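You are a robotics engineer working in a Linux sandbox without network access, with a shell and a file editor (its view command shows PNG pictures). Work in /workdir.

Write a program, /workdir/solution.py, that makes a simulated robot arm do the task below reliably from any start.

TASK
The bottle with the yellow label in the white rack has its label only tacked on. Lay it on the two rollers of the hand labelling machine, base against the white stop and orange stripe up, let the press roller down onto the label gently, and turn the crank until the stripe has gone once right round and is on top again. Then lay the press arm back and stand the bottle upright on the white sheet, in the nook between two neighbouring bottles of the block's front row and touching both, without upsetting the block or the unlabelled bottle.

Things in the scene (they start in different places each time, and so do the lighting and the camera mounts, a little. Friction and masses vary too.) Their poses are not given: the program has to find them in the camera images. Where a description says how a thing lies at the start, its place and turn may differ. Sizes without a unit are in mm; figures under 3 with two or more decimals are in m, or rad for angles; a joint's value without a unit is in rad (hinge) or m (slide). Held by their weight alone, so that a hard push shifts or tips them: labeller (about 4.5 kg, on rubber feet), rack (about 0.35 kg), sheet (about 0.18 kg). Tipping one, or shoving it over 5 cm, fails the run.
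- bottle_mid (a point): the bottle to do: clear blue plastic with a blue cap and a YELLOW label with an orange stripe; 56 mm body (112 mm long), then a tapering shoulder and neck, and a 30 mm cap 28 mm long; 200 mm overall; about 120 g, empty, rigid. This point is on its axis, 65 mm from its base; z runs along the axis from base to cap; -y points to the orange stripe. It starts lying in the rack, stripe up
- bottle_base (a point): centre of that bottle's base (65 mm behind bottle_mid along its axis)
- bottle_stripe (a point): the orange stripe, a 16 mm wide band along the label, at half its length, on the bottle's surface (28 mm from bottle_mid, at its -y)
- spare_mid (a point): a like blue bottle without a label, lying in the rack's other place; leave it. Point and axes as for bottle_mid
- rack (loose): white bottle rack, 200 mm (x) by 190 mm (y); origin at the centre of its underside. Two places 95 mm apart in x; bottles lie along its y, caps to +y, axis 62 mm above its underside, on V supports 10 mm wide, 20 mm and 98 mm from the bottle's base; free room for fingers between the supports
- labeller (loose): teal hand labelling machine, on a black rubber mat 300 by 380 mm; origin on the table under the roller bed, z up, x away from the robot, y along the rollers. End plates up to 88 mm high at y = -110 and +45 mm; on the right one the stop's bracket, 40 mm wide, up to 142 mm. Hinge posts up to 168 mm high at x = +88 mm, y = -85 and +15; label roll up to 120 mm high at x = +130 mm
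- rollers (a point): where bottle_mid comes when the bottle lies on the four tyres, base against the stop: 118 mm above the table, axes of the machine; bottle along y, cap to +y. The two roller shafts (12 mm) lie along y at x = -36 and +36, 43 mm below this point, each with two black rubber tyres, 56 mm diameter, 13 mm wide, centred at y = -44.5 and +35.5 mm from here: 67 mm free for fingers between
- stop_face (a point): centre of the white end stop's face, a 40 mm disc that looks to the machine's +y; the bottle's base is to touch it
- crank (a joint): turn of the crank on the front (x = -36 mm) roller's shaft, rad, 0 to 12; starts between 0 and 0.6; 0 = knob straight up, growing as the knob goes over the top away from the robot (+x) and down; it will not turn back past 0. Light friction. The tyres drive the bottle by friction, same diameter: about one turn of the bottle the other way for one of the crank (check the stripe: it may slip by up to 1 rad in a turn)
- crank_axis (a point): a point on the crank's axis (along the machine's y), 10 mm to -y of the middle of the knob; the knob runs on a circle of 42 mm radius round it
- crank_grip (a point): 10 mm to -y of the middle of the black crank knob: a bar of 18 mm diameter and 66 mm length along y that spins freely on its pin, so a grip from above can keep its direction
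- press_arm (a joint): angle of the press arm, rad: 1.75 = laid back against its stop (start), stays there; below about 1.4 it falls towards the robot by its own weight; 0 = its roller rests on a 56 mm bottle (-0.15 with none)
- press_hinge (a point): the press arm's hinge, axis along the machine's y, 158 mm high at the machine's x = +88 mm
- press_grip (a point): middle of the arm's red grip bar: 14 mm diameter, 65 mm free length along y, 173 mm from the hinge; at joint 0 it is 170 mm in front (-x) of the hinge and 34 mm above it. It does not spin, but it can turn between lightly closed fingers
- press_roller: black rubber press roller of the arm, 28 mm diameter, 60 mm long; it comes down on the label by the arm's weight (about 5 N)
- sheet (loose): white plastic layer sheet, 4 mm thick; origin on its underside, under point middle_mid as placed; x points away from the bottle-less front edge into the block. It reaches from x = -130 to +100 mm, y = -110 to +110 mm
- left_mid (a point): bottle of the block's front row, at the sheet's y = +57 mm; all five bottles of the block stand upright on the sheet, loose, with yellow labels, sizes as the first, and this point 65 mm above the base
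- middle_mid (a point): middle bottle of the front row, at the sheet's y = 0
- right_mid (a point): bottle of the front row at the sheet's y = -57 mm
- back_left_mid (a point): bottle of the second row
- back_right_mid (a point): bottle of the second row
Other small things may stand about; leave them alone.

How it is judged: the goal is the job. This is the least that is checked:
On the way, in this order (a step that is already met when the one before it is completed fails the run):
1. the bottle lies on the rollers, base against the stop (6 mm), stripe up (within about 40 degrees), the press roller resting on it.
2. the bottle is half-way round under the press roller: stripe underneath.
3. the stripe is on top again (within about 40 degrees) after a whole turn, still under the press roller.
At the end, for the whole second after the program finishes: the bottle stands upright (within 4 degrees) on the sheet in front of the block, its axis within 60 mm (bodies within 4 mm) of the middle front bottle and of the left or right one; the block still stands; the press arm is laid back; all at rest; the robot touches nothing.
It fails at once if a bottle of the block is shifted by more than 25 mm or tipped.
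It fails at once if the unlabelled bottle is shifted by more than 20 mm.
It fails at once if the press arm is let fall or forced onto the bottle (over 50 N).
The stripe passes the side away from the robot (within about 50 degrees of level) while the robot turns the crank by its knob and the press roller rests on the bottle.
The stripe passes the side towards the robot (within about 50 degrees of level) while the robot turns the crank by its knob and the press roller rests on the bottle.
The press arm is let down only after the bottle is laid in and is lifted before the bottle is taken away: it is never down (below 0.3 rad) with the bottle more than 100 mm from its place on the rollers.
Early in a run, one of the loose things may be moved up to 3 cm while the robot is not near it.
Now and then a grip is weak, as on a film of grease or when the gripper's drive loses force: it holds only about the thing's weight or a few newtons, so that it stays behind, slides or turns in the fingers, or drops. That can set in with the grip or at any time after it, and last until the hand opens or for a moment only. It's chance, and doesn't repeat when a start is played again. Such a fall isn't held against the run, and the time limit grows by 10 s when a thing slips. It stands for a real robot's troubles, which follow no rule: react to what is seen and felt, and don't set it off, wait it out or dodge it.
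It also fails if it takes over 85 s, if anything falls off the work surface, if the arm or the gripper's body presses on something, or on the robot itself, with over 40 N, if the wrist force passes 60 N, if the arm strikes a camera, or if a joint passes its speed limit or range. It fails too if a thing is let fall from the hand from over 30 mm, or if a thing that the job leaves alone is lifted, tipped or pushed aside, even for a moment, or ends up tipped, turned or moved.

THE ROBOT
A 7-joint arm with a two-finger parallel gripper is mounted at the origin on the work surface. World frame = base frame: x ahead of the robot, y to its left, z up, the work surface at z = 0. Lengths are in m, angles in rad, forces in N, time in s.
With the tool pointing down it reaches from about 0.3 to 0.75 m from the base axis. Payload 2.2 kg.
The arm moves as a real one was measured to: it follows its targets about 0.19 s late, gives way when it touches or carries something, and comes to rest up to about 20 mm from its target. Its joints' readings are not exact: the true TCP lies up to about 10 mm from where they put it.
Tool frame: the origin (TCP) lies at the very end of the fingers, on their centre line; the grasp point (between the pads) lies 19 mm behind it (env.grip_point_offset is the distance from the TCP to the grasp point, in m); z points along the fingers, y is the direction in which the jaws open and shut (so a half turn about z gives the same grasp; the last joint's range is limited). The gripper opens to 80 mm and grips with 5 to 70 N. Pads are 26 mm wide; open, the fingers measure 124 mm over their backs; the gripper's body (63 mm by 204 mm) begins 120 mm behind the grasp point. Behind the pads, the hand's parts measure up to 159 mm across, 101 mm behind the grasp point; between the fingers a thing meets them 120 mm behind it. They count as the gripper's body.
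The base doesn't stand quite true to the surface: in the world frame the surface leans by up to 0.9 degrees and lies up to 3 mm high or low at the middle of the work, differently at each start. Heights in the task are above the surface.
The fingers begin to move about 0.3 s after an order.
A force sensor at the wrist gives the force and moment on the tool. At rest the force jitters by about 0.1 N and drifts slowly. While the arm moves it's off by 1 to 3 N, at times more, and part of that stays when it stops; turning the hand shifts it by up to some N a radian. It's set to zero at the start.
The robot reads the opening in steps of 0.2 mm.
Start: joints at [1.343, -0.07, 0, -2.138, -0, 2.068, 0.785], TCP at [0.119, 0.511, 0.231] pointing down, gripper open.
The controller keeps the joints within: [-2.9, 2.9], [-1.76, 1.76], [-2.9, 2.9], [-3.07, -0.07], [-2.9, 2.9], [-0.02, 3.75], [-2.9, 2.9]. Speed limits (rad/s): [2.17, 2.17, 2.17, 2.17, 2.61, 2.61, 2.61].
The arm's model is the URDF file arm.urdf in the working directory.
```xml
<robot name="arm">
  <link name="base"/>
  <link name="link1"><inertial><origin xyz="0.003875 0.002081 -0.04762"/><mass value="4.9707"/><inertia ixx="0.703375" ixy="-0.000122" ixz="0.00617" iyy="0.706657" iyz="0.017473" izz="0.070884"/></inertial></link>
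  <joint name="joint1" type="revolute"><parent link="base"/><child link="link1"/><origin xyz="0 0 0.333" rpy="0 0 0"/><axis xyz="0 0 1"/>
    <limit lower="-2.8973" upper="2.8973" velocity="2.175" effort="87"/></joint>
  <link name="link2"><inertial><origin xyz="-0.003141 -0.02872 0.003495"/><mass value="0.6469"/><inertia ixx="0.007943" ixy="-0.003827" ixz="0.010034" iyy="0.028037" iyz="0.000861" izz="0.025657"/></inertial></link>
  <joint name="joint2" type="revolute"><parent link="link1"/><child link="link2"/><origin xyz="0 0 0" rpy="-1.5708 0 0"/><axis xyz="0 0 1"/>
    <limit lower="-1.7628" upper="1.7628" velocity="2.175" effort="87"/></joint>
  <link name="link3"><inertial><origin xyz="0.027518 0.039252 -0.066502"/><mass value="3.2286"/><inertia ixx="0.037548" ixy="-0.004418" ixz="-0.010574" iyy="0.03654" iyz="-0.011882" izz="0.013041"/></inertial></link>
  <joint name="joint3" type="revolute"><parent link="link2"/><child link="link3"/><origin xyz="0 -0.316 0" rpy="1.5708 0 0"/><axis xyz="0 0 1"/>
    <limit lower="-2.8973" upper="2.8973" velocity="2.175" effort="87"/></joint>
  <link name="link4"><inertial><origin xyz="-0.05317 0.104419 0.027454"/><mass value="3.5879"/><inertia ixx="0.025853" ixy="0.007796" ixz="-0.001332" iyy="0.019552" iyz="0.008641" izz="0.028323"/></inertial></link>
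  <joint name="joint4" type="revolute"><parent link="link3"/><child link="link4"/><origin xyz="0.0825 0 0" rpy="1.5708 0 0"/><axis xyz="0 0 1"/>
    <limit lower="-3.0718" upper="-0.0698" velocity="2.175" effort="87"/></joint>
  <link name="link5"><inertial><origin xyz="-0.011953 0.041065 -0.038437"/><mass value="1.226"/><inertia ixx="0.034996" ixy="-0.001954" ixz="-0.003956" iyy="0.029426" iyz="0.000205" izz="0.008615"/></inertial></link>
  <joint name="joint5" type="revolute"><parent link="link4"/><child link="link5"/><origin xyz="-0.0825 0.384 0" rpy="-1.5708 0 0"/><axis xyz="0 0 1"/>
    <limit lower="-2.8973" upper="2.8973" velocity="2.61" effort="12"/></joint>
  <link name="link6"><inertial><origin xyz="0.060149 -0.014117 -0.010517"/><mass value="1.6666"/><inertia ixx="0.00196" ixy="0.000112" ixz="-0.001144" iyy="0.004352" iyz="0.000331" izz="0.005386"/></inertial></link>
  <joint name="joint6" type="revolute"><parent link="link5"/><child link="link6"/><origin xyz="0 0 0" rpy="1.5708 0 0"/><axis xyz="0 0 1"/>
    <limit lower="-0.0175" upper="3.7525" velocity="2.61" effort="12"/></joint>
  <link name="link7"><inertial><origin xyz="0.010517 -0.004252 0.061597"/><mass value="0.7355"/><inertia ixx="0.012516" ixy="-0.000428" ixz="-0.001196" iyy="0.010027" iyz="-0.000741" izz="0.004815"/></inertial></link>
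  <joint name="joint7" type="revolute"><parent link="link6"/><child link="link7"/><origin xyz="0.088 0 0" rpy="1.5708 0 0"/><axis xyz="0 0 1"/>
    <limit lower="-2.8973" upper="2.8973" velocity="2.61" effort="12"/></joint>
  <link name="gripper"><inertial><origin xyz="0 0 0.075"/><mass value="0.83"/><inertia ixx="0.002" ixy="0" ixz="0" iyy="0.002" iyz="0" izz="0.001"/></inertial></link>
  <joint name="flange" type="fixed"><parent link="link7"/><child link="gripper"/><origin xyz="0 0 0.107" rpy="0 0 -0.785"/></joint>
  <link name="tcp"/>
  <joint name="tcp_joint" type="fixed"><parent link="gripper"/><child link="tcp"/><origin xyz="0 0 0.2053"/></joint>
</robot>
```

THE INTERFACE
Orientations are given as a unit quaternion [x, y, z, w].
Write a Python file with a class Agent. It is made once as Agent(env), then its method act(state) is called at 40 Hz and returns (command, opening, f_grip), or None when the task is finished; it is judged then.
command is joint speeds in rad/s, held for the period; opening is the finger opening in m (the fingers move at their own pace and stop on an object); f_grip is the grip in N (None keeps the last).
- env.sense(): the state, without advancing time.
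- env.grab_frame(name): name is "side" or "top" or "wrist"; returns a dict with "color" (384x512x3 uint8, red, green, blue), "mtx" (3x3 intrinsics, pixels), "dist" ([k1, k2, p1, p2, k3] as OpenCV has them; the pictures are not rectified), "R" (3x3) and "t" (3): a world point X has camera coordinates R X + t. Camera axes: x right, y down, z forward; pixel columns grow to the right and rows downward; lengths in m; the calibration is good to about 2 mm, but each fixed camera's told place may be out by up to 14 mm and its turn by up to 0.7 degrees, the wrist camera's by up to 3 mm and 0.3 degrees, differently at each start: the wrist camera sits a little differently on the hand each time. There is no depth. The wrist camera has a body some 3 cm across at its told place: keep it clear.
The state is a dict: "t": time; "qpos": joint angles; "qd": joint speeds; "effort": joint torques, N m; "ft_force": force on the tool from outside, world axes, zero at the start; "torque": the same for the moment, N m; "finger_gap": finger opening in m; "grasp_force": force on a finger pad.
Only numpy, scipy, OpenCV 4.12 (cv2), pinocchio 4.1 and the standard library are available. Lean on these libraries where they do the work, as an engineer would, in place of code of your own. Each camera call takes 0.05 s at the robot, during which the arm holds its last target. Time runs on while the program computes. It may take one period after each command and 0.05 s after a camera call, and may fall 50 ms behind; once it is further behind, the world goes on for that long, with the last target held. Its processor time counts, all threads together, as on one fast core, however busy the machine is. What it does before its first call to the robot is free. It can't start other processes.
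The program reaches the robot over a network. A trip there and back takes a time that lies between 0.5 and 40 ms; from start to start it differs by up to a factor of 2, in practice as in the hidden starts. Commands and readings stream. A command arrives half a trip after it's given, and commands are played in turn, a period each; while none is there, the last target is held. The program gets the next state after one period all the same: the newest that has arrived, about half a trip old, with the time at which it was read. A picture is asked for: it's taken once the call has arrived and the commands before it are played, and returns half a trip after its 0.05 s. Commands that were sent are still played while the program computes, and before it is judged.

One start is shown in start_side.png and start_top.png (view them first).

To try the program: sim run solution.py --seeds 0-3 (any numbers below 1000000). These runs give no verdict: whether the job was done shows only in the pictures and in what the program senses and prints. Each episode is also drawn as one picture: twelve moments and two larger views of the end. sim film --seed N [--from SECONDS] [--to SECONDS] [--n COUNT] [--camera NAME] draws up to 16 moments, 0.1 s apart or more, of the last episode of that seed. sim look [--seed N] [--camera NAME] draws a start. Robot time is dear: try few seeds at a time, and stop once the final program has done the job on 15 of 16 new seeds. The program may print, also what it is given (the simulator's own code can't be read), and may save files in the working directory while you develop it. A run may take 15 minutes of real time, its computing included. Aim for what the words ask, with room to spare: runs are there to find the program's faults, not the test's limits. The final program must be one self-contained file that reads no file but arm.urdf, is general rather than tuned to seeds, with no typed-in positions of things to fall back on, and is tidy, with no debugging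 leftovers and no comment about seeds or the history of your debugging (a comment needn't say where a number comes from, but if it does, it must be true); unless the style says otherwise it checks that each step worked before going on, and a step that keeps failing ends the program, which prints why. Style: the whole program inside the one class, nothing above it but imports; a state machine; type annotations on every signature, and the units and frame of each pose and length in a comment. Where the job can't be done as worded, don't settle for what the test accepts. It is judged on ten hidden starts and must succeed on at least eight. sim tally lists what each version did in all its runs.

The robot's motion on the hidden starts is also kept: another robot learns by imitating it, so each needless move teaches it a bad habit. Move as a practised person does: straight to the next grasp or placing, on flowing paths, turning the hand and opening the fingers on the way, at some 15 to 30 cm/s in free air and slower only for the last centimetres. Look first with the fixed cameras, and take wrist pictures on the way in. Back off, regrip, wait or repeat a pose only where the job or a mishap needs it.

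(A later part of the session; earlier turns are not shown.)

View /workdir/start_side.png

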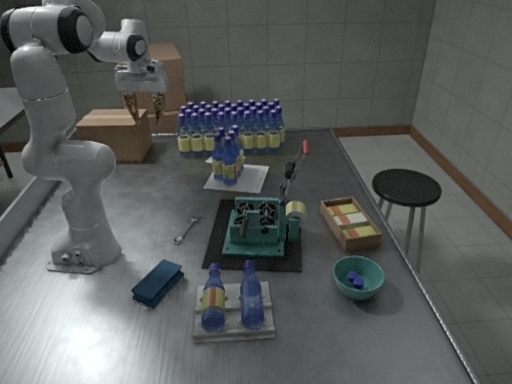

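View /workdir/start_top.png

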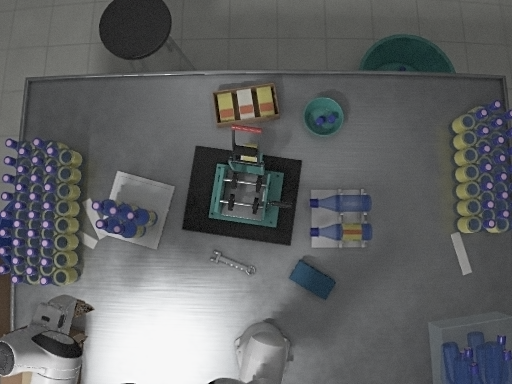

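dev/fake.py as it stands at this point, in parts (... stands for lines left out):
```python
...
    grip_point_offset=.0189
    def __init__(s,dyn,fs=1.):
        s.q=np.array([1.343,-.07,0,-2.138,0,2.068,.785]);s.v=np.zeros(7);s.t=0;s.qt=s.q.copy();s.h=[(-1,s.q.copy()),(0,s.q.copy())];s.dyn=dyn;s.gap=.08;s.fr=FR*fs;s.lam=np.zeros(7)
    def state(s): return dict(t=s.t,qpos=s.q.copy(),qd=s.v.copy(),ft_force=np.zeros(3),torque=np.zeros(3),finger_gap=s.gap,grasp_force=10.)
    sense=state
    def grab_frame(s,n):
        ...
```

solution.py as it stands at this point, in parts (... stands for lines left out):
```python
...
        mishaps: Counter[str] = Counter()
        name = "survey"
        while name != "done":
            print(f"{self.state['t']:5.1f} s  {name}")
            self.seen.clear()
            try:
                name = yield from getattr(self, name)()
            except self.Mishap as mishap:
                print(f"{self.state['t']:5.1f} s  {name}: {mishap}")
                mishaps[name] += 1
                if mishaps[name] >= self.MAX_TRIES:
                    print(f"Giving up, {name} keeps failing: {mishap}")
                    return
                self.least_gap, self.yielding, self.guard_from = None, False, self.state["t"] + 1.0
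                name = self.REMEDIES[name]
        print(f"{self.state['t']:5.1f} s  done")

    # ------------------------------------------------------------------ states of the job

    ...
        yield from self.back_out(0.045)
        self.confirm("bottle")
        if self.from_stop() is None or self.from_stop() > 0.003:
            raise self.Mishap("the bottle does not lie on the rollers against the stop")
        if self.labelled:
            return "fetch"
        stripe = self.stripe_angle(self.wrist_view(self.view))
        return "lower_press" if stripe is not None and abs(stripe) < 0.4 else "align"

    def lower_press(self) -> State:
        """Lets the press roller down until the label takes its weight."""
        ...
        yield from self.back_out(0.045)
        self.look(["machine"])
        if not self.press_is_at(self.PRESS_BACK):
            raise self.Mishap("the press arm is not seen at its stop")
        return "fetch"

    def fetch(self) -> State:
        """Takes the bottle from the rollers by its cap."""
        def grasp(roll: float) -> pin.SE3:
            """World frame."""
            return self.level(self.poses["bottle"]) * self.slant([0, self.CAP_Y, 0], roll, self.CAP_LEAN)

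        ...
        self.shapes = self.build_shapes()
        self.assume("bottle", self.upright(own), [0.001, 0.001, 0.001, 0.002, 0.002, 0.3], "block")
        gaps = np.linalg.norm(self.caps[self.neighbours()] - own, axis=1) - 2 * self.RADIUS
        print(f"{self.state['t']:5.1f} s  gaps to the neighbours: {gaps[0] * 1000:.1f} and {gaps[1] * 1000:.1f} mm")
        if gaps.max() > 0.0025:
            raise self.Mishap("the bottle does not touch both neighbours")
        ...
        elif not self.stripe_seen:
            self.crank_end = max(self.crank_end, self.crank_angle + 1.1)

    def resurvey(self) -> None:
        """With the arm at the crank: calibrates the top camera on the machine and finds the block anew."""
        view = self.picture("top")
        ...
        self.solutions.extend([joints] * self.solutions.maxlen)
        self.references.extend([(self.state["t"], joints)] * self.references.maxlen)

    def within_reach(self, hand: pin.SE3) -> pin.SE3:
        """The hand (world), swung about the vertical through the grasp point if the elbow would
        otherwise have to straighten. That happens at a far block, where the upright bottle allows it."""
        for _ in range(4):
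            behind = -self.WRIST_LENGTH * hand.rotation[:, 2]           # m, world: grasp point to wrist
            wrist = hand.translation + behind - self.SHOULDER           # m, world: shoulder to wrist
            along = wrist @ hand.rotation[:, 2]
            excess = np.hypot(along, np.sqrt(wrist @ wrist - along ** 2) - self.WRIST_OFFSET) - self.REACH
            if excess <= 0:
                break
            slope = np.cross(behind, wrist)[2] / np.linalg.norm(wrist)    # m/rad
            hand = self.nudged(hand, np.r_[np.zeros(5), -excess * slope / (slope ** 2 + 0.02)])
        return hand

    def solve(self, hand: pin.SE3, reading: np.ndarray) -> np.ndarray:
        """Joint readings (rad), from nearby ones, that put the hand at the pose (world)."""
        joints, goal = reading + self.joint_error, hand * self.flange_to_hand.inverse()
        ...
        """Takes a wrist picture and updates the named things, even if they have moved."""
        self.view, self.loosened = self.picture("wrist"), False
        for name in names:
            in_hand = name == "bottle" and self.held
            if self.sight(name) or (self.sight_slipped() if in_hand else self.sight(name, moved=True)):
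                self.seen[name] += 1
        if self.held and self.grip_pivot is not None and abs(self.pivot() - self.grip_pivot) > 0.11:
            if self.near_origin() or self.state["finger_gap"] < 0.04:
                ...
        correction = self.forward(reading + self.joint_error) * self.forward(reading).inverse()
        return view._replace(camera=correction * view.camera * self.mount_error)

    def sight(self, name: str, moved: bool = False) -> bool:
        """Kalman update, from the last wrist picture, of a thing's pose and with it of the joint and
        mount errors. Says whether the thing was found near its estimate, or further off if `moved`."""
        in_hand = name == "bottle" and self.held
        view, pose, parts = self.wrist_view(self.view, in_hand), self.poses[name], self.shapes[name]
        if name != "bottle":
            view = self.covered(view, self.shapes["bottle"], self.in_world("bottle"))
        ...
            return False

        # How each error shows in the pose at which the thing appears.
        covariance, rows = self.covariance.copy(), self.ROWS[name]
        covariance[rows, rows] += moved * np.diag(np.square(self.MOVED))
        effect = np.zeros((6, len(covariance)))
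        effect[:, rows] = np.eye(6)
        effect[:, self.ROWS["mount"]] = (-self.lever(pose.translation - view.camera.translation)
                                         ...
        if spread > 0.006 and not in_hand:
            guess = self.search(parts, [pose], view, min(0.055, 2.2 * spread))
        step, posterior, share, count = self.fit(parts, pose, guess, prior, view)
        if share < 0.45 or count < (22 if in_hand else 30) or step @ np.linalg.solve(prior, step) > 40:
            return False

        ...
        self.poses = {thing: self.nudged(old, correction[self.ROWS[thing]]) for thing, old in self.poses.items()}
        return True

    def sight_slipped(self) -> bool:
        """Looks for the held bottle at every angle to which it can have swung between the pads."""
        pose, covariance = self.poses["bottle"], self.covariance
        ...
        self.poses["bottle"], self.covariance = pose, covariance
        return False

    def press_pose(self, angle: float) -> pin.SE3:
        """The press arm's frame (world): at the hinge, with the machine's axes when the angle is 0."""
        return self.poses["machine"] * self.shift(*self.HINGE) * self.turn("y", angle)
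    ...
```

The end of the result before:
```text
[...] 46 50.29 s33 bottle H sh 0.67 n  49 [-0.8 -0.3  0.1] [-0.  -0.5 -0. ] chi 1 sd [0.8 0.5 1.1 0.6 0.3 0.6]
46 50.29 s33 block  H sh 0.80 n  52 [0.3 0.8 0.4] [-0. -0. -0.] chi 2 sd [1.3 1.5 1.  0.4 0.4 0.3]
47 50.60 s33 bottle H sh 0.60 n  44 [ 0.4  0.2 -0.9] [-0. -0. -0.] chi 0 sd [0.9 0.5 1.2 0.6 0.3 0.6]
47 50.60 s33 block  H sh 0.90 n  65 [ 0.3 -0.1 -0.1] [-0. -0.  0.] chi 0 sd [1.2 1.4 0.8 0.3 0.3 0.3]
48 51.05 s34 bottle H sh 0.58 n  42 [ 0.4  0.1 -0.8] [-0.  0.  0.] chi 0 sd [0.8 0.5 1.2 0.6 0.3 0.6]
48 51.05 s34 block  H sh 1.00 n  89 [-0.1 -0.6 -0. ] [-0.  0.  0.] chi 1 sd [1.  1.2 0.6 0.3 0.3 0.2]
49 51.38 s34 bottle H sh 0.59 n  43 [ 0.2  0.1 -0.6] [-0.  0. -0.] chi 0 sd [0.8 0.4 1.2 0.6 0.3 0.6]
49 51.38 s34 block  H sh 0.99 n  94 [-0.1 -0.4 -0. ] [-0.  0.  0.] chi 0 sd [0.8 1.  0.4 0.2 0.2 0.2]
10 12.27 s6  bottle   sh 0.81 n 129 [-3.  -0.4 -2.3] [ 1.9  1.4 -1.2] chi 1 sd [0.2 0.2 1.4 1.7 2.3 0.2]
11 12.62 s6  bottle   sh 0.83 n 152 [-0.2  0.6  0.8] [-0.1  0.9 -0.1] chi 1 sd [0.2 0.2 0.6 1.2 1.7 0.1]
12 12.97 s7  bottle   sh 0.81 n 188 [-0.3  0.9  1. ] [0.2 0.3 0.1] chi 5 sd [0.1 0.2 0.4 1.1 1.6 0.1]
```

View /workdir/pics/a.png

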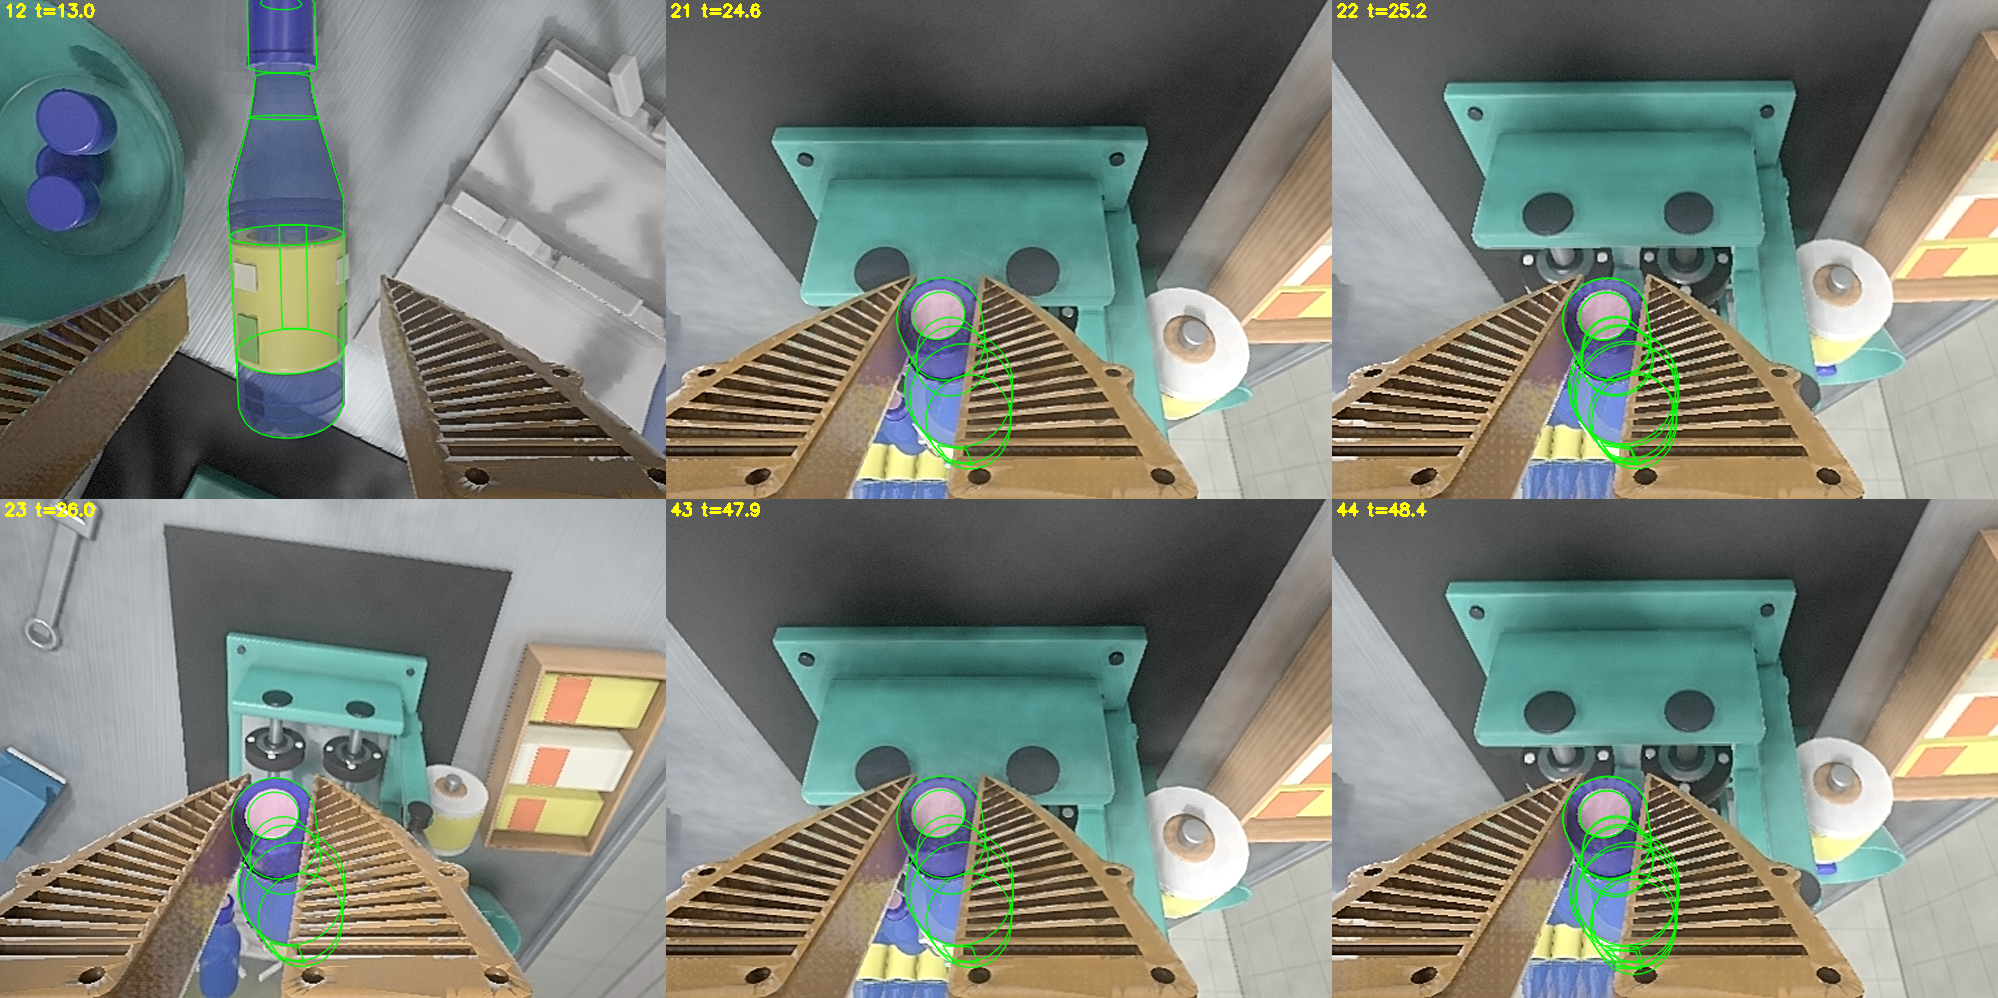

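```bash
cd /workdir && python3 - <<'P'
s=open('solution.py').read()
def rep(a,b,n=1):
    global s
    assert s.count(a)==n,(a,s.count(a));s=s.replace(a,b)
def between(a,b,new):
    global s
    i=s.index(a);j=s.index(b,i);s=s[:i]+new+s[j:]
between('    def within_reach','    def solve(self','''    def within_reach(self, hand: pin.SE3) -> pin.SE3:
        """The hand (world), changed if the elbow would have to straighten: swung about the vertical
        through the grasp point, which an upright bottle allows, and failing that drawn in."""
        for _ in range(5):
            behind = -self.WRIST_LENGTH * hand.rotation[:, 2]    # m, world: grasp point to wrist
            wrist = hand.translation + behind - self.SHOULDER    # m, world: shoulder to wrist
            along = wrist @ hand.rotation[:, 2]
            excess = np.hypot(along, np.sqrt(wrist @ wrist - along ** 2) - self.WRIST_OFFSET) - self.REACH    # m
            if excess <= 0.0:
                return hand
            slope = np.cross(behind, wrist)[2] / np.linalg.norm(wrist)    # m/rad
            hand = self.nudged(hand, np.r_[np.zeros(5), -excess * slope / (slope ** 2 + 0.02)])
        return self.shift(*-1.2 * excess * wrist[:2] / np.linalg.norm(wrist[:2])) * hand

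''')
rep('''            in_hand = name == "bottle" and self.held
            if self.sight(name) or (self.sight_slipped() if in_hand else self.sight(name, moved=True)):
''','''            if self.sight(name, 0.4 if name == "bottle" and self.held else 0.45) or self.sight_moved(name):
''')
rep('''    def sight(self, name: str, moved: bool = False) -> bool:
        """Kalman update, from the last wrist picture, of a thing's pose and with it of the joint and
        mount errors. Says whether the thing was found near its estimate, or further off if `moved`."""''',
'''    def sight(self, name: str, least: float) -> bool:
        """Kalman update, from the last wrist picture, of a thing's pose and with it of the joint and
        mount errors. Says whether the share `least` of its outline was found near the estimate."""''')
rep('''        covariance, rows = self.covariance.copy(), self.ROWS[name]
        covariance[rows, rows] += moved * np.diag(np.square(self.MOVED))
''','''        covariance, rows = self.covariance, self.ROWS[name]
''')
rep("if share < 0.45 or count <","if share < least or count <")
between('    def sight_slipped','    def press_pose','''    def sight_moved(self, name: str) -> bool:
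        """Looks further afield: for the held bottle, at every angle to which it can have swung."""
        pose, covariance, rows = self.poses[name], self.covariance.copy(), self.ROWS[name]
        if name == "bottle" and self.held:
            guesses = [self.turn("y", angle) * pose for angle in np.radians(np.arange(-100, 101, 4))]
            guess = self.search(self.shapes[name], guesses, self.wrist_view(self.view, True), 0.02)
            self.assume(name, guess, [0.008, 0.002, 0.008, 0.015, 0.06, 0.015])
        else:
            self.covariance[rows, rows] += np.diag(np.square(self.MOVED))
        if self.sight(name, 0.5):
            return True
        self.poses[name], self.covariance = pose, covariance
        return False

''')
rep('''        stripe = self.stripe_angle(self.wrist_view(self.view))
        return "lower_press" if stripe is not None and abs(stripe) < 0.4 else "align"
''','''        stripe = self.check_stripe()
        return "lower_press" if stripe is not None and abs(stripe) < 0.4 else "align"
''')
rep('''            raise self.Mishap("the bottle does not lie on the rollers against the stop")
''','''            raise self.Mishap("the bottle does not lie on the rollers against the stop")
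        self.report(f"gap to the stop: {self.from_stop() * 1000:.1f} mm")
''')
rep('''            raise self.Mishap("the press arm is not seen at its stop")
        return "fetch"
''','''            raise self.Mishap("the press arm is not seen at its stop")
        stripe = self.check_stripe()
        if stripe is not None and stripe > 0.55:    # the turn was cut short
            self.labelled, self.crank_end = False, self.crank_angle + stripe
            return "lower_press"
        return "fetch"
''')
rep('''    def resurvey(self''','''    def check_stripe(self) -> float | None:
        """Reports and returns the stripe's angle (rad) in the last wrist picture."""
        stripe = self.stripe_angle(self.wrist_view(self.view))
        self.report("stripe not in view" if stripe is None else f"stripe: {np.degrees(stripe):.0f} degrees from the top")
        return stripe

    def resurvey(self''')
rep('''print(f"{self.state['t']:5.1f} s  {name}")''','self.report(name)')
rep('''print(f"{self.state['t']:5.1f} s  {name}: {mishap}")''','self.report(f"{name}: {mishap}")')
rep('''print(f"Giving up, {name} keeps failing: {mishap}")''','self.report(f"giving up, {name} keeps failing: {mishap}")')
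rep('''        print(f"{self.state['t']:5.1f} s  done")
''','''        self.report("done")

    def report(self, text: str) -> None:
        print(f"{self.state['t']:5.1f} s  {text}")
''')
rep('''print(f"{self.state['t']:5.1f} s  gaps to''','self.report(f"gaps to')
open('solution.py','w').write(s)
P
sed -i "s/grasp_force=10\./grasp_force=70./" dev/fake.py; python3 dev/t_drop.py | awk '{print}' | egrep -v " 0 1\.[0-9] \{\} \[\]"; python3 dev/fake.py kin | egrep "^2[0-9]|s  |stand|check"; sed -n 1,330p solution.py
```

```text
0 [-0.24  0.23] 11.4 lower_press9 0 1.4 {} [' 11.4 s  gap to the stop: 0.0 mm', ' 11.4 s  stripe: 0 degrees from the top']
1 [-0.24  0.18] 9.0 lower_press9 0 1.4 {} ['  9.0 s  gap to the stop: -0.0 mm', '  9.0 s  stripe: 0 degrees from the top']
2 [-0.2   0.04] 10.0 lower_press9 0 1.4 {} [' 10.0 s  gap to the stop: 0.0 mm', ' 10.0 s  stripe: 0 degrees from the top']
3 [-0.21 -0.29] 16.7 lower_press9 0 1.4 {} [' 16.7 s  gap to the stop: 0.0 mm', ' 16.7 s  stripe: 0 degrees from the top']
4 [-0.21  0.05] 9.6 lower_press9 0 1.4 {} ['  9.5 s  gap to the stop: -0.0 mm', '  9.5 s  stripe: 0 degrees from the top']
5 [-0.11 -0.45] 11.2 lower_press9 0 1.4 {} [' 11.2 s  gap to the stop: 0.0 mm', ' 11.2 s  stripe: 0 degrees from the top']
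6 [-0.19 -0.45] 16.6 lower_press9 0 1.4 {} [' 16.5 s  gap to the stop: 0.0 mm', ' 16.5 s  stripe: 0 degrees from the top']
7 [-0.17  0.05] 13.6 lower_press9 0 1.4 {} [' 13.5 s  gap to the stop: 0.0 mm', ' 13.5 s  stripe: 0 degrees from the top']
8 [-0.01 -0.28] 12.8 lower_press11 0 1.4 {} [' 12.8 s  gap to the stop: -0.0 mm', ' 12.8 s  stripe: 0 degrees from the top']
9 [-0.25  0.25] 13.6 lower_press9 0 1.4 {} [' 13.6 s  gap to the stop: 0.0 mm', ' 13.6 s  stripe: 0 degrees from the top']
10 [0.09 0.26] 9.8 lower_press9 0 1.4 {} ['  9.8 s  gap to the stop: 0.0 mm', '  9.8 s  stripe: 0 degrees from the top']
11 [-0.24 -0.37] 15.5 lower_press9 0 1.4 {} [' 15.5 s  gap to the stop: 0.0 mm', ' 15.5 s  stripe: 0 degrees from the top']
12 [ 0.09 -0.4 ] 17.8 lower_press11 0 1.4 {} [' 17.8 s  gap to the stop: 0.0 mm', ' 17.8 s  stripe: 0 degrees from the top']
13 [-0.12 -0.43] 15.4 lower_press9 0 1.4 {} [' 15.4 s  gap to the stop: 0.0 mm', ' 15.4 s  stripe: 0 degrees from the top']
14 [0.07 0.16] 9.4 lower_press9 0 1.5 {} ['  9.4 s  gap to the stop: 0.0 mm', '  9.4 s  stripe: 0 degrees from the top']
15 [ 0.04 -0.28] 12.2 lower_press9 0 1.4 {} [' 12.2 s  gap to the stop: -0.0 mm', ' 12.2 s  stripe: 0 degrees from the top']
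16 [-0.17  0.12] 13.9 lower_press9 0 1.4 {} [' 13.8 s  gap to the stop: 0.0 mm', ' 13.8 s  stripe: 0 degrees from the top']
17 [-0.24 -0.27] 11.4 lower_press9 0 1.4 {} [' 11.3 s  gap to the stop: 0.0 mm', ' 11.3 s  stripe: 0 degrees from the top']
18 [-0.05  0.15] 10.7 lower_press9 0 1.4 {} [' 10.6 s  gap to the stop: -0.0 mm', ' 10.6 s  stripe: 0 degrees from the top']
19 [-0.04  0.33] 11.3 lower_press9 0 1.4 {} [' 11.2 s  gap to the stop: 0.0 mm', ' 11.2 s  stripe: 0 degrees from the top']
20 [-0.2   0.39] 11.1 lower_press11 0 1.4 {} [' 11.0 s  gap to the stop: 0.0 mm', ' 11.0 s  stripe: 0 degrees from the top']
21 [-0.21  0.07] 13.9 lower_press9 0 1.4 {} [' 13.9 s  gap to the stop: -0.0 mm', ' 13.9 s  stripe: 0 degrees from the top']
22 [-0.07 -0.32] 14.9 lower_press11 0 1.4 {} [' 14.9 s  gap to the stop: 0.0 mm', ' 14.9 s  stripe: 0 degrees from the top']
23 [-0.19  0.09] 10.9 lower_press9 0 1.4 {} [' 10.8 s  gap to the stop: -0.0 mm', ' 10.8 s  stripe: 0 degrees from the top']
24 [ 0.05 -0.46] 11.5 lower_press9 0 1.4 {} [' 11.5 s  gap to the stop: 0.0 mm', ' 11.5 s  stripe: 0 degrees from the top']
25 [-0.17 -0.5 ] 12.0 lower_press9 0 1.4 {} [' 12.0 s  gap to the stop: -0.0 mm', ' 12.0 s  stripe: 0 degrees from the top']
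26 [-0.   -0.29] 15.4 lower_press11 0 1.4 {} [' 15.4 s  gap to the stop: 0.0 mm', ' 15.4 s  stripe: 0 degrees from the top']
27 [-0.24 -0.32] 11.1 lower_press9 0 1.4 {} [' 11.1 s  gap to the stop: 0.0 mm', ' 11.1 s  stripe: 0 degrees from the top']
28 [-0.23 -0.45] 11.4 lower_press9 0 1.4 {} [' 11.3 s  gap to the stop: -0.0 mm', ' 11.3 s  stripe: 0 degrees from the top']
29 [-0.12 -0.38] 14.3 lower_press9 0 1.4 {} [' 14.3 s  gap to the stop: 0.0 mm', ' 14.3 s  stripe: 0 degrees from the top']
30 [0.05 0.2 ] 11.6 lower_press9 0 1.4 {} [' 11.6 s  gap to the stop: 0.0 mm', ' 11.6 s  stripe: 0 degrees from the top']
31 [-0.22 -0.34] 14.7 lower_press9 0 1.4 {} [' 14.7 s  gap to the stop: 0.0 mm', ' 14.7 s  stripe: 0 degrees from the top']
32 [-0.17  0.02] 9.4 lower_press9 0 1.4 {} ['  9.4 s  gap to the stop: -0.0 mm', '  9.4 s  stripe: 0 degrees from the top']
33 [ 0.01 -0.28] 15.5 lower_press11 0 1.4 {} [' 15.5 s  gap to the stop: 0.0 mm', ' 15.5 s  stripe: 0 degrees from the top']
34 [ 0.13 -0.34] 18.0 lower_press11 11 1.4 {} [' 18.0 s  gap to the stop: 0.0 mm', ' 18.0 s  stripe: 0 degrees from the top']
35 [-0.23 -0.47] 12.5 lower_press9 0 1.4 {} [' 12.5 s  gap to the stop: 0.0 mm', ' 12.5 s  stripe: 0 degrees from the top']
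36 [-0.16 -0.14] 15.2 lower_press9 0 1.4 {} [' 15.2 s  gap to the stop: 0.0 mm', ' 15.2 s  stripe: 0 degrees from the top']
37 [-0.13 -0.38] 12.2 lower_press9 0 1.5 {} [' 12.2 s  gap to the stop: 0.0 mm', ' 12.2 s  stripe: 0 degrees from the top']
38 [-0.01 -0.28] 12.2 lower_press9 0 1.4 {} [' 12.2 s  gap to the stop: 0.0 mm', ' 12.2 s  stripe: 0 degrees from the top']
39 [-0.17 -0.29] 15.3 lower_press9 0 1.4 {} [' 15.2 s  gap to the stop: -0.0 mm', ' 15.2 s  stripe: 0 degrees from the top']
40 [-0.22  0.12] 11.6 lower_press9 0 1.4 {} [' 11.6 s  gap to the stop: 0.0 mm', ' 11.6 s  stripe: 0 degrees from the top']
41 [ 0.13 -0.36] 12.9 lower_press11 29 1.4 {} [' 12.8 s  gap to the stop: 0.0 mm', ' 12.8 s  stripe: 0 degrees from the top']
42 [ 0.1  -0.42] 16.8 lower_press11 0 1.4 {} [' 16.8 s  gap to the stop: -0.0 mm', ' 16.8 s  stripe: 0 degrees from the top']
43 [ 0.08 -0.46] 16.3 lower_press11 0 1.4 {} [' 16.2 s  gap to the stop: 0.0 mm', ' 16.2 s  stripe: 0 degrees from the top']
44 [-0.19 -0.27] 10.6 lower_press9 0 1.4 {} [' 10.5 s  gap to the stop: 0.0 mm', ' 10.5 s  stripe: 0 degrees from the top']
45 [ 0.06 -0.46] 15.8 lower_press11 5 1.4 {} [' 15.8 s  gap to the stop: -0.0 mm', ' 15.8 s  stripe: 0 degrees from the top']
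46 [0.06 0.2 ] 9.0 lower_press9 0 1.4 {} ['  9.0 s  gap to the stop: 0.0 mm', '  9.0 s  stripe: 0 degrees from the top']
47 [0.12 0.18] 9.3 lower_press9 0 1.4 {} ['  9.3 s  gap to the stop: -0.0 mm', '  9.3 s  stripe: 0 degrees from the top']
48 [-0.14 -0.41] 13.6 lower_press9 0 1.4 {} [' 13.6 s  gap to the stop: 0.0 mm', ' 13.6 s  stripe: 0 degrees from the top']
49 [-0.19  0.3 ] 9.3 lower_press9 0 1.4 {} ['  9.3 s  gap to the stop: -0.0 mm', '  9.3 s  stripe: 0 degrees from the top']
50 [-0.22  0.  ] 9.4 lower_press9 0 1.4 {} ['  9.4 s  gap to the stop: 0.0 mm', '  9.4 s  stripe: 0 degrees from the top']
51 [-0.14  0.21] 11.2 lower_press9 0 1.4 {} [' 11.2 s  gap to the stop: 0.0 mm', ' 11.2 s  stripe: 0 degrees from the top']
52 [-0.05 -0.49] 11.9 lower_press9 0 1.4 {} [' 11.8 s  gap to the stop: -0.0 mm', ' 11.8 s  stripe: 0 degrees from the top']
53 [-0.24  0.15] 10.1 lower_press9 0 1.4 {} [' 10.1 s  gap to the stop: 0.0 mm', ' 10.1 s  stripe: 0 degrees from the top']
54 [ 0.04 -0.42] 11.0 lower_press9 0 1.4 {} [' 10.9 s  gap to the stop: 0.0 mm', ' 10.9 s  stripe: 0 degrees from the top']
55 [ 0.01 -0.45] 16.1 lower_press11 0 1.4 {} [' 16.1 s  gap to the stop: 0.0 mm', ' 16.1 s  stripe: 0 degrees from the top']
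56 [-0.12 -0.47] 12.2 lower_press9 0 1.5 {} [' 12.2 s  gap to the stop: -0.0 mm', ' 12.2 s  stripe: 0 degrees from the top']
57 [-0.04  0.15] 10.4 lower_press9 0 1.4 {} [' 10.4 s  gap to the stop: 0.0 mm', ' 10.4 s  stripe: 0 degrees from the top']
58 [-0.1  -0.38] 11.0 lower_press9 0 1.4 {} [' 11.0 s  gap to the stop: 0.0 mm', ' 11.0 s  stripe: 0 degrees from the top']
59 [0.04 0.24] 13.0 lower_press9 0 1.4 {} [' 13.0 s  gap to the stop: 0.0 mm', ' 13.0 s  stripe: 0 degrees from the top']
60 [-0.09 -0.48] 14.1 lower_press9 0 1.4 {} [' 14.0 s  gap to the stop: 0.0 mm', ' 14.0 s  stripe: 0 degrees from the top']
61 [-0.06  0.19] 9.1 lower_press9 0 1.4 {} ['  9.1 s  gap to the stop: 0.0 mm', '  9.1 s  stripe: 0 degrees from the top']
62 [0.05 0.17] 11.2 lower_press9 0 1.4 {} [' 11.2 s  gap to the stop: 0.0 mm', ' 11.2 s  stripe: 0 degrees from the top']
63 [ 0.   -0.32] 14.0 lower_press11 0 1.4 {} [' 14.0 s  gap to the stop: -0.0 mm', ' 14.0 s  stripe: 0 degrees from the top']
64 [-0.22  0.26] 11.2 lower_press9 0 1.4 {} [' 11.2 s  gap to the stop: 0.0 mm', ' 11.2 s  stripe: 0 degrees from the top']
65 [-0.11 -0.46] 12.9 lower_press9 0 1.4 {} [' 12.9 s  gap to the stop: 0.0 mm', ' 12.9 s  stripe: 0 degrees from the top']
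66 [-0.18  0.16] 11.3 lower_press9 0 1.4 {('body-block', 'pick4'): -2, ('body-block', 'load5'): -2, ('body-block', 'load6'): 2} [' 11.2 s  gap to the stop: -0.0 mm', ' 11.2 s  stripe: 0 degrees from the top']
67 [-0.04 -0.39] 10.8 lower_press9 0 1.4 {} [' 10.7 s  gap to the stop: 0.0 mm', ' 10.7 s  stripe: 0 degrees from the top']
68 [-0.16 -0.35] 17.1 lower_press9 0 1.4 {} [' 17.1 s  gap to the stop: 0.0 mm', ' 17.1 s  stripe: 0 degrees from the top']
69 [-0.03  0.17] 9.4 lower_press9 0 1.4 {('body-block', 'pick4'): -2, ('body-block', 'load5'): -2, ('body-block', 'load6'): -2} ['  9.4 s  gap to the stop: -0.0 mm', '  9.4 s  stripe: 0 degrees from the top']
70 [-0.06  0.15] 9.9 lower_press9 0 1.4 {} ['  9.9 s  gap to the stop: 0.0 mm', '  9.9 s  stripe: 0 degrees from the top']
71 [ 0.07 -0.32] 15.6 lower_press11 0 1.4 {} [' 15.6 s  gap to the stop: -0.0 mm', ' 15.6 s  stripe: 0 degrees from the top']
72 [-0.19  0.14] 10.3 lower_press9 0 1.4 {} [' 10.3 s  gap to the stop: 0.0 mm', ' 10.3 s  stripe: 0 degrees from the top']
73 [ 0.11 -0.43] 14.9 lower_press11 10 1.4 {} [' 14.9 s  gap to the stop: -0.0 mm', ' 14.9 s  stripe: 0 degrees from the top']
74 [-0.25  0.17] 11.6 lower_press9 0 1.4 {} [' 11.6 s  gap to the stop: 0.0 mm', ' 11.6 s  stripe: 0 degrees from the top']
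75 [-0.14 -0.36] 12.1 lower_press9 0 1.5 {} [' 12.0 s  gap to the stop: 0.0 mm', ' 12.0 s  stripe: 0 degrees from the top']
76 [ 0.11 -0.43] 12.8 lower_press11 0 1.4 {} [' 12.8 s  gap to the stop: -0.0 mm', ' 12.8 s  stripe: 0 degrees from the top']
77 [0.15 0.18] 10.7 lower_press11 20 2.0 {} [' 10.7 s  gap to the stop: 0.0 mm', ' 10.7 s  stripe: 0 degrees from the top']
78 [0.09 0.27] 11.4 lower_press9 0 1.4 {} [' 11.3 s  gap to the stop: 0.0 mm', ' 11.3 s  stripe: 0 degrees from the top']
79 [-0.23 -0.42] 12.9 lower_press9 0 1.4 {} [' 12.9 s  gap to the stop: 0.0 mm', ' 12.9 s  stripe: 0 degrees from the top']
20 38.7 [-0.95 -0.8  -0.02 -2.83 -0.7   1.64 -2.12] [ 1.34  0.49  0.03 -1.8   0.81  2.72  0.79] 1.49 0.0 crank14 
21 38.2 [-0.55 -0.55 -0.04 -2.61 -0.58  1.28 -1.68] [ 1.34  0.94  0.07 -0.9   0.7   2.67  0.79] 1.74 0.5 stand25 
22 37.9 [-0.75 -0.73 -0.03 -2.75 -0.69  1.61 -1.89] [ 1.34  0.49  0.05 -1.58  0.78  2.71  0.79] 1.49 0.0 crank14 
23 37.7 [-0.55 -0.64 -0.03 -2.74 -0.52  1.51 -1.73] [ 1.34  0.58  0.05 -1.48  0.8   2.77  0.79] 1.96 0.0 crank14 
24 38.2 [-0.55 -0.55 -0.04 -2.61 -0.5   1.23 -1.68] [ 1.34  0.95  0.08 -0.9   0.7   2.67  0.79] 1.74 6.2 stand25 
25 38.2 [-0.55 -0.55 -0.04 -2.61 -0.58  1.29 -1.68] [ 1.34  0.95  0.08 -0.9   0.72  2.67  0.79] 1.74 3.6 stand25 
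26 38.4 [-0.8  -0.7  -0.04 -2.61 -0.83  1.35 -1.91] [ 1.34  0.74  0.04 -1.46  0.57  2.65  0.79] 1.64 0.0 fetch23 
27 37.8 [-0.63 -0.64 -0.04 -2.69 -0.46  1.27 -1.73] [ 1.34  0.77  0.06 -1.1   0.67  2.78  0.82] 1.72 0.0 crank14 
  0.0 s  survey
  0.0 s  pick
  5.1 s  load
  9.3 s  gap to the stop: 0.0 mm
  9.3 s  stripe: 0 degrees from the top
  9.3 s  lower_press
 15.4 s  crank
 23.3 s  raise_press
 29.0 s  stripe: 0 degrees from the top
 29.0 s  fetch
 32.0 s  stand
 37.0 s  check
 37.9 s  gaps to the neighbours: 0.0 and 0.0 mm
 37.9 s  done
('body-block', 'stand24') 28 21
('cam-block', 'stand24') 31 25
('fing-mach', 'stand24') 24 27
('bot-mach', 'stand24') 0 14
('bot-knob', 'stand24') 29 27
('cam-block', 'stand25') 31 25
('fing-mach', 'stand25') 36 27
('bot-mach', 'stand25') 0 14
('bot-press', 'stand25') 39 25
('bot-knob', 'stand25') 29 14
('bot-block', 'stand25') 24 24
('fing-block', 'stand26') 30 24
('bot-table', 'stand26') 15 21
('bot-block', 'stand26') 22 24
('fing-block', 'stand27') 0 25
('bot-table', 'stand27') 3 21
('bot-block', 'stand27') -4 25
('fing-block', 'check28') -5 25
import itertools
from collections import Counter, deque
from typing import Any, Callable, Generator, Iterator, NamedTuple, Sequence

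import cv2
import numpy as np
import pinocchio as pin
from scipy.linalg import block_diag
from scipy.sparse.csgraph import connected_components


class Agent:
    """Labels a bottle on the hand labelling machine and stands it in the block.

    The job is a state machine (see `run`). The top camera finds the things. Their outlines are
    then fitted to wrist pictures on the way in, and a Kalman filter turns the fits into the
    things' poses and a calibration of the joint readings and the camera's mount.

    Units: m, rad, N and s, unless a comment says mm or px. Frames:
      world    the robot's base.
      hand     the tool frame, moved to the grasp point: z along the fingers, y across the jaws.
      machine  the labeller's: on the table, z up, x away from the robot, y along the rollers.
      bottle   at bottle_mid: y along the axis to the cap, z to the stripe.
      block    on the table under the middle front bottle: z up, x into the block.
    """

    Motion = Iterator[None]               # yields once per control period
    State = Generator[None, None, str]    # a motion that returns the name of the next state

    class Mishap(Exception):
        """A step went wrong; the argument says how."""

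    class View(NamedTuple):
        """A picture with its camera."""
        image: np.ndarray     # red, green, blue
        camera: pin.SE3       # m, the camera in the frame that the things' poses are given in
        mtx: np.ndarray       # px
        dist: np.ndarray
        hidden: np.ndarray    # non-zero where something else covers the view

    class Part(NamedTuple):
        """A convex piece of a thing, of one colour."""
        colour: str
        corners: np.ndarray                            # m, the thing's frame
        facing: Sequence[float] | None = None          # of a flat mark, which shows on one side only

    # The state that deals with a mishap in each state.
    REMEDIES = {"survey": "survey", "pick": "recover", "load": "recover", "align": "align",
                "lower_press": "find_press", "crank": "crank", "raise_press": "find_press",
                "fetch": "recover", "stand": "recover", "check": "recover", "regrip": "recover",
                "set_down": "recover", "find_press": "find_press", "recover": "scan_table",
                "scan_table": "scan_table"}
    MAX_TRIES = 4

    # The arm's impedance controller and joint friction, identified from its torque readings.
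    PERIOD = 0.025                                                 # s
    DELAY = 0.10                                                   # s, command to torque
    JOINT_STIFFNESS = np.diag([40.0, 30, 50, 25, 35, 25, 10])      # N m/rad
    JOINT_DAMPING = np.diag([4.5, 6, 5, 5, 3, 2, 1])               # N m s/rad
    FLANGE_STIFFNESS = np.diag([400.0, 400, 400, 15, 15, 15])      # N/m, N m/rad
    FLANGE_DAMPING = np.diag([37.0, 37, 37, 2, 2, 2])              # N s/m, N m s/rad
    FRICTION = np.array([0.6, 1.0, 0.75, 0.7, 0.85, 0.7, 0.33])    # N m
< truncated lines 183-189 >
... from free air down to contact
    TURN_RATE, CRANK_RATE = 0.9, 1.7                      # rad/s, of the hand and of the crank

    # The bottle: m, bottle frame.
    RADIUS, BASE_Y, CAP_Y, CAP_WIDTH = 0.028, -0.065, 0.121, 0.030
    BODY_GRIP_Y = 0.008      # near its balance point; between the rack's supports and between the tyres
    RACK_HEIGHT = 0.062      # m, of the bottle's axis above the table

    # The machine: m, machine frame.
    ROLLERS = np.array([0.0, -0.035, 0.118])
    HINGE = np.array([0.088, -0.035, 0.158])
    BAR_FROM_HINGE = np.array([-0.170, 0.0, 0.034])    # with the press arm at 0
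    CRANK_AXIS = np.array([-0.036, -0.172, 0.075])
    CRANK_RADIUS, BAR_WIDTH, KNOB_WIDTH = 0.042, 0.014, 0.018
    PRESS_BACK, CRANK_LIMIT = 1.75, 11.9               # rad

    # The block: m, block frame. Front row (left, middle, right), then the second row.
    BLOCK = np.array([[0, 0.057], [0, 0], [0, -0.057], [0.05, 0.0285], [0.05, -0.0285]])
    SHEET_TOP, CAP_TOP = 0.004, 0.204

    # For clearances, m: the hand as balls (x, y, z, radius; hand frame), the bottle likewise (y, radius;
    # bottle frame), and the tall things as boxes (frame, low corner, high corner).
    HAND_BALLS = [(0, -0.02, -0.005, 0.025), (0, 0.02, -0.005, 0.025), (0, -0.045, -0.06, 0.03), (0, 0.045, -0.06, 0.03),
                  (0, -0.07, -0.15, 0.045), (0, 0, -0.15, 0.045), (0, 0.07, -0.15, 0.045), (0.065, 0.022, -0.166, 0.03),
                  (0, 0, -0.25, 0.06)]
    BOTTLE_BALLS = [(-0.045, 0.033), (0.0, 0.03), (0.045, 0.03), (0.09, 0.02), (0.125, 0.02)]
    OBSTACLES = [("press", (-0.18, -0.05, -0.015), (0.01, 0.05, 0.042)),
                 ("machine", (0.075, -0.095, 0), (0.165, 0.025, 0.17)),        # hinge posts and label roll
                 ("machine", (-0.075, -0.2, 0), (0.02, -0.1, 0.142)),          # crank and stop
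                 ("machine", (-0.075, -0.115, 0), (0.075, 0.05, 0.103)),       # roller bed
                 ("block", (-0.03, -0.087, 0), (0.08, 0.087, 0.204))]
    OVER_ALL = 0.39    # m: the hand passes over everything at this height

    # The hand's slant, rad. Rolled towards the robot, its body clears the raised press roller.
    # Leant away from the machine at the crank, its camera sees the label. Leant over the cap,
    # it can stand the bottle up and still point 45 degrees down.
    ROLL, CRANK_LEAN, CAP_LEAN = np.radians([11.0, -34.0, 45.0])

    # Mixes of red, green and blue in which a part is brighter than what surrounds it.
    COLOURS = {"teal": (-1, 0.8, 0.2), "dark": (-0.33, -0.33, -0.33), "light": (0.8, 0, 0),
               "yellow": (0.5, 0.5, -1), "red": (1, -1, 0), "blue": (-0.5, -0.5, 1),
               "not teal": (1, -1.2, -0.2)}

    # Rows of the Kalman filter: errors of the joint readings, of the wrist camera's mount
    # (camera frame) and of the things' poses (m, then rad, along the axes the pose is given in).
    ROWS = {"joints": slice(0, 7), "mount": slice(7, 13), "machine": slice(13, 19),
            "bottle": slice(19, 25), "block": slice(25, 31)}
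    MOVED = (0.022, 0.022, 0.004, 0.008, 0.008, 0.06)    # m, rad: spread of a thing that may have moved

    def __init__(self, env: Any) -> None:
        cv2.setNumThreads(1)
        self.env = env
        self.model = pin.buildModelFromUrdf("arm.urdf")
        self.data = self.model.createData()
        self.flange = self.model.getFrameId("gripper")
        frames = self.model.frames
        self.flange_to_hand = (frames[self.flange].placement.inverse()    # m, flange frame
                               * frames[self.model.getFrameId("tcp")].placement
                               * self.shift(z=-env.grip_point_offset))
        self.caps = self.BLOCK.copy()            # m, block frame: where its bottles stand now
        self.shapes = self.build_shapes()

        self.poses: dict[str, pin.SE3] = {}      # m, world; the bottle's in the hand frame while held
        self.joint_error = np.zeros(7)           # rad, true angle minus reading
        self.hand_to_camera = pin.SE3.Identity()    # m, hand frame: the wrist camera as told
        self.mount_error = pin.SE3.Identity()    # m, true wrist camera in the told one's frame
        self.top_error = pin.SE3.Identity()      # m, world: takes the told top camera to the true one
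        self.covariance = np.diag(np.r_[[0.01] * 7, [0.0012] * 3, [0.002] * 3, np.ones(18)] ** 2)
        self.view: Agent.View | None = None      # the last wrist picture
        self.seen: Counter[str] = Counter()      # sightings in the present state

        self.held = False                        # the bottle is in the hand
        self.rest = pin.SE3.Identity()           # m, world: where it was when last taken
        self.origin = pin.SE3.Identity()         # m, world: where the hand was then
        self.grip_pivot: float | None = None     # rad, its angle between the pads then
        self.labelled = False                    # it has had its turn under the press roller
        self.press_angle = self.PRESS_BACK       # rad
        self.crank_angle, self.crank_doubt = 0.3, 0.3     # rad: estimate, and how far it may lag that
        self.crank_end: float | None = None      # rad, crank angle that will bring the stripe on top
        self.stripe_seen = False                 # on its way up, in this turn

        self.goal = pin.SE3.Identity()           # m, world: where the hand is being led
        self.solutions: deque[np.ndarray] = deque(maxlen=len(self.SMOOTHING))    # rad, for the last goals
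        self.references: deque[tuple[float, np.ndarray]] = deque(maxlen=16)      # s, rad: smoothed
        self.target = np.zeros(7)                # rad, the arm controller's own target
        self.push = np.zeros(7)                  # N m, against friction
        self.trim = np.zeros(7)                  # N m, integral of the tracking error
        self.weight = 0.0                        # N, carried
        self.lag = 0.0                           # m, of the flange behind its reference

        self.opening, self.grip = 0.08, 20.0     # m, N
        self.least_gap: float | None = None    # m: while gripping, any less means an empty hand
        self.loosened = False                    # the grip has been felt to give since the last picture
        self.yielding = False                    # the machine guides the hand: do not fight it
        self.forces: deque[np.ndarray] = deque(maxlen=16)    # N, world
        self.guard_from = 0.0                    # s, when to start watching for collisions
        self.state: dict[str, Any] = {}          # the robot's last readings
        self.job: Agent.Motion | None = None

    def act(self, state: dict[str, Any]) -> tuple[np.ndarray, float, float] | None:
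        self.state = state
        self.forces.append(state["ft_force"])
        if self.job is None:
            self.start()
            self.job = self.run()
        try:
            next(self.job)
        except StopIteration:
            return None
        return self.servo(), self.opening, self.grip

    def run(self) -> Motion:
        """Runs the states: each returns the next one's name, and a mishap leads to its remedy.
        Without mishaps: survey, pick, load, lower_press, crank, raise_press, fetch, stand, check."""
        mishaps: Counter[str] = Counter()
        name = "survey"
        while name != "done":
            self.report(name)
            self.seen.clear()
            try:
                name = yield from getattr(self, name)()
            except self.Mishap as mishap:
                self.report(f"{name}: {mishap}")
                mishaps[name] += 1
                if mishaps[name] >= self.MAX_TRIES:
                    self.report(f"giving up, {name} keeps failing: {mishap}")
                    return
                self.least_gap, self.yielding, self.guard_from = None, False, self.state["t"] + 1.0
                name = self.REMEDIES[name]
        self.report("done")

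    def report(self, text: str) -> None:
        print(f"{self.state['t']:5.1f} s  {text}")

    # ------------------------------------------------------------------ states of the job

    def survey(self) -> State:
        """Finds the machine, the block and the bottle with the top camera."""
        view = self.picture("top")
        found = {"machine": self.find_machine(view), "block": self.find_block(view),
                 "bottle": self.find_bottle(view, [self.RACK_HEIGHT])}
        yield
        for name, pose in found.items():
            if pose is None:
                raise self.Mishap(f"the {name} is not in the top picture")
            self.assume(name, pose, self.MOVED)
        self.assume("bottle", found["bottle"], [0.022, 0.022, 0.006, 0.012, 0.15, 0.08])
        return "pick"

    def pick(self) -> State:
        """Takes the lying bottle by its body."""
        def grasp() -> pin.SE3:
            """World frame; straight down if the bottle lies on the table."""
            bottle = self.level(self.poses["bottle"])
            pose = bottle * self.slant([0, along, 0], 0.0 if on_table else self.ROLL)
            twist = self.twist(pose)
            return self.nudged(pose, np.r_[np.zeros(5), np.clip(twist, -2.7, 2.7) - twist])

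        on_table = self.poses["bottle"].translation[2] < 0.045
        along = self.BODY_GRIP_Y - (self.from_stop() or 0.0)    # m, bottle frame
        self.opening = 0.08 if on_table else 0.072
        yield from self.travel(lambda: grasp() * self.shift(z=-0.06), 0.33, 0.17, look=["bottle"], at=[0.85, 0.93, 1.0])
        self.confirm("bottle")
        yield from self.move(lambda: [grasp()], self.SLOW, look=["bottle"], at=[0.4])
        yield from self.take_bottle(2 * self.RADIUS, 40.0)
        return "load"

    def load(self) -> State:
        """Lays the bottle on the rollers. It meets the stop first, for it would not slide on the tyres."""
        def laid(y: float, z: float) -> pin.SE3:
            """The hand (world) with the bottle this far (m, machine frame) from its place. If the
            bottle has tipped in the fingers, the hand leans to level it as far as there is room."""
            excess = self.pivot() - np.clip(self.pivot(), -0.85, 0.8)
            return (self.poses["machine"] * self.shift(*self.ROLLERS + [0, y, z]) * self.turn("y", -self.ROLL)
                    * self.turn("x", -excess) * self.gripped().inverse())

        yield from self.back_out(0.04)
        yield from self.travel(lambda: laid(0.012, 0.05), 0.25, 0.08, look=["bottle", "machine"], at=[0.08, 0.6, 0.8, 1.0])
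        self.confirm("machine")
        yield from self.move(lambda: [laid(0.01, 0.012), laid(0.004, 0.008)], self.SLOW,
                             look=["bottle", "machine"], at=[0.4])
        yield from self.move(lambda: [laid(-0.003, 0.007), laid(-0.003, 0.007), laid(-0.002, 0.001)], self.CREEP)
        yield from self.leave_bottle(0.074, "machine", [0.002, 0.004, 0.002, 0.02, 0.1, 0.01])

        yield from self.back_out(0.045)
        self.confirm("bottle")
        if self.from_stop() is None or self.from_stop() > 0.003:
            raise self.Mishap("the bottle does not lie on the rollers against the stop")
        self.report(f"gap to the stop: {self.from_stop() * 1000:.1f} mm")
        if self.labelled:
            return "fetch"
        stripe = self.check_stripe()
        return "lower_press" if stripe is not None and abs(stripe) < 0.4 else "align"

    def lower_press(self) -> State:
        """Lets the press roller down until the label takes its weight."""
        yield from self.take_bar()
        yield from self.follow(lambda share: self.at_bar(self.PRESS_BACK * (1 - share) + 0.25 * share), self.BRISK)
        yield from self.follow(lambda share: self.at_bar(0.25 - 0.19 * share), 0.06)
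        if not (yield from self.touch_down(lambda share: self.at_bar(0.06 - 0.17 * share), 2.5)):
            raise self.Mishap("the press roller was not felt to land")
        yield from self.release(0.05)
        self.press_angle = 0.0
        return "crank"

    def crank(self) -> State:
        """Turns the bottle once round under the press roller."""
        yield from self.turn_stripe_up(2 * np.pi)
        self.labelled = True
        return "raise_press"

    def raise_press(self) -> State:
        """Lays the press arm back against its stop."""
        yield from self.take_bar()
        yield from self.follow(lambda share: self.at_bar(1.6 * share), self.BRISK)
        yield from self.follow(lambda share: self.at_bar(1.6 + (self.PRESS_BACK - 1.6) * share), 0.06)
        yield from self.release(0.05)
        self.press_angle = self.PRESS_BACK
        yield from self.back_out(0.045)
        self.look(["machine"])
        if not self.press_is_at(self.PRESS_BACK):
            raise self.Mishap("the press arm is not seen at its stop")
        stripe = self.check_stripe()
        if stripe is not None and stripe > 0.55:    # the turn was cut short
            self.labelled, self.crank_end = False, self.crank_angle + stripe
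            return "lower_press"
        return "fetch"

    def fetch(self) -> State:
        """Takes the bottle from the rollers by its cap."""
        def grasp(roll: float) -> pin.SE3:
            """World frame."""
            return self.level(self.poses["bottle"]) * self.slant([0, self.CAP_Y, 0], roll, self.CAP_LEAN)

        def camera_room(roll: float) -> float:
            """From the wrist camera to the nearest bottle of the block, m, as far as it matters."""
            camera = self.poses["block"].actInv((grasp(roll) * self.hand_to_camera).translation)
            return min(0.07, np.linalg.norm(self.caps - camera[:2], axis=1).min())

        def route() -> list[pin.SE3]:
            above = self.raised(grasp(roll), 0.05)
            aside = self.shift(*self.poses["machine"].rotation @ [-0.03, 0.1, 0.02]) * start
            return [aside, self.raised(above, 0.14), above]

        self.assume("bottle", self.poses["machine"] * self.shift(*self.ROLLERS + [0, self.from_stop() or 0.0, 0]),
                    [0.001, 0.005, 0.001, 0.005, 0.2, 0.005], "machine")
        start, roll = self.goal, max([0.0, -0.2, -0.4, -0.6, 0.3], key=camera_room)
        self.opening = 0.056
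        yield from self.move(route, self.FAST, look=["machine", "bottle"], at=[0.75, 1.0])
        self.confirm("bottle")
        yield from self.move(lambda: [grasp(roll)], self.SLOW, look=["bottle"], at=[0.4])
        yield from self.take_bottle(self.CAP_WIDTH, 65.0)
        return "stand"

    def stand(self) -> State:
        """Slides the upright bottle into the nook until the soft arm leans on both neighbours.
        Its base leads a little, so that no gap opens when it rights itself."""
        def stood(x: float, z: float) -> pin.SE3:
            """The bottle (world) this far (m, block frame) from its place."""
            return self.upright(self.nook() + [x, 0], z, -0.015)

        watch = {"carry": True, "look": ["bottle", "block"]}
```

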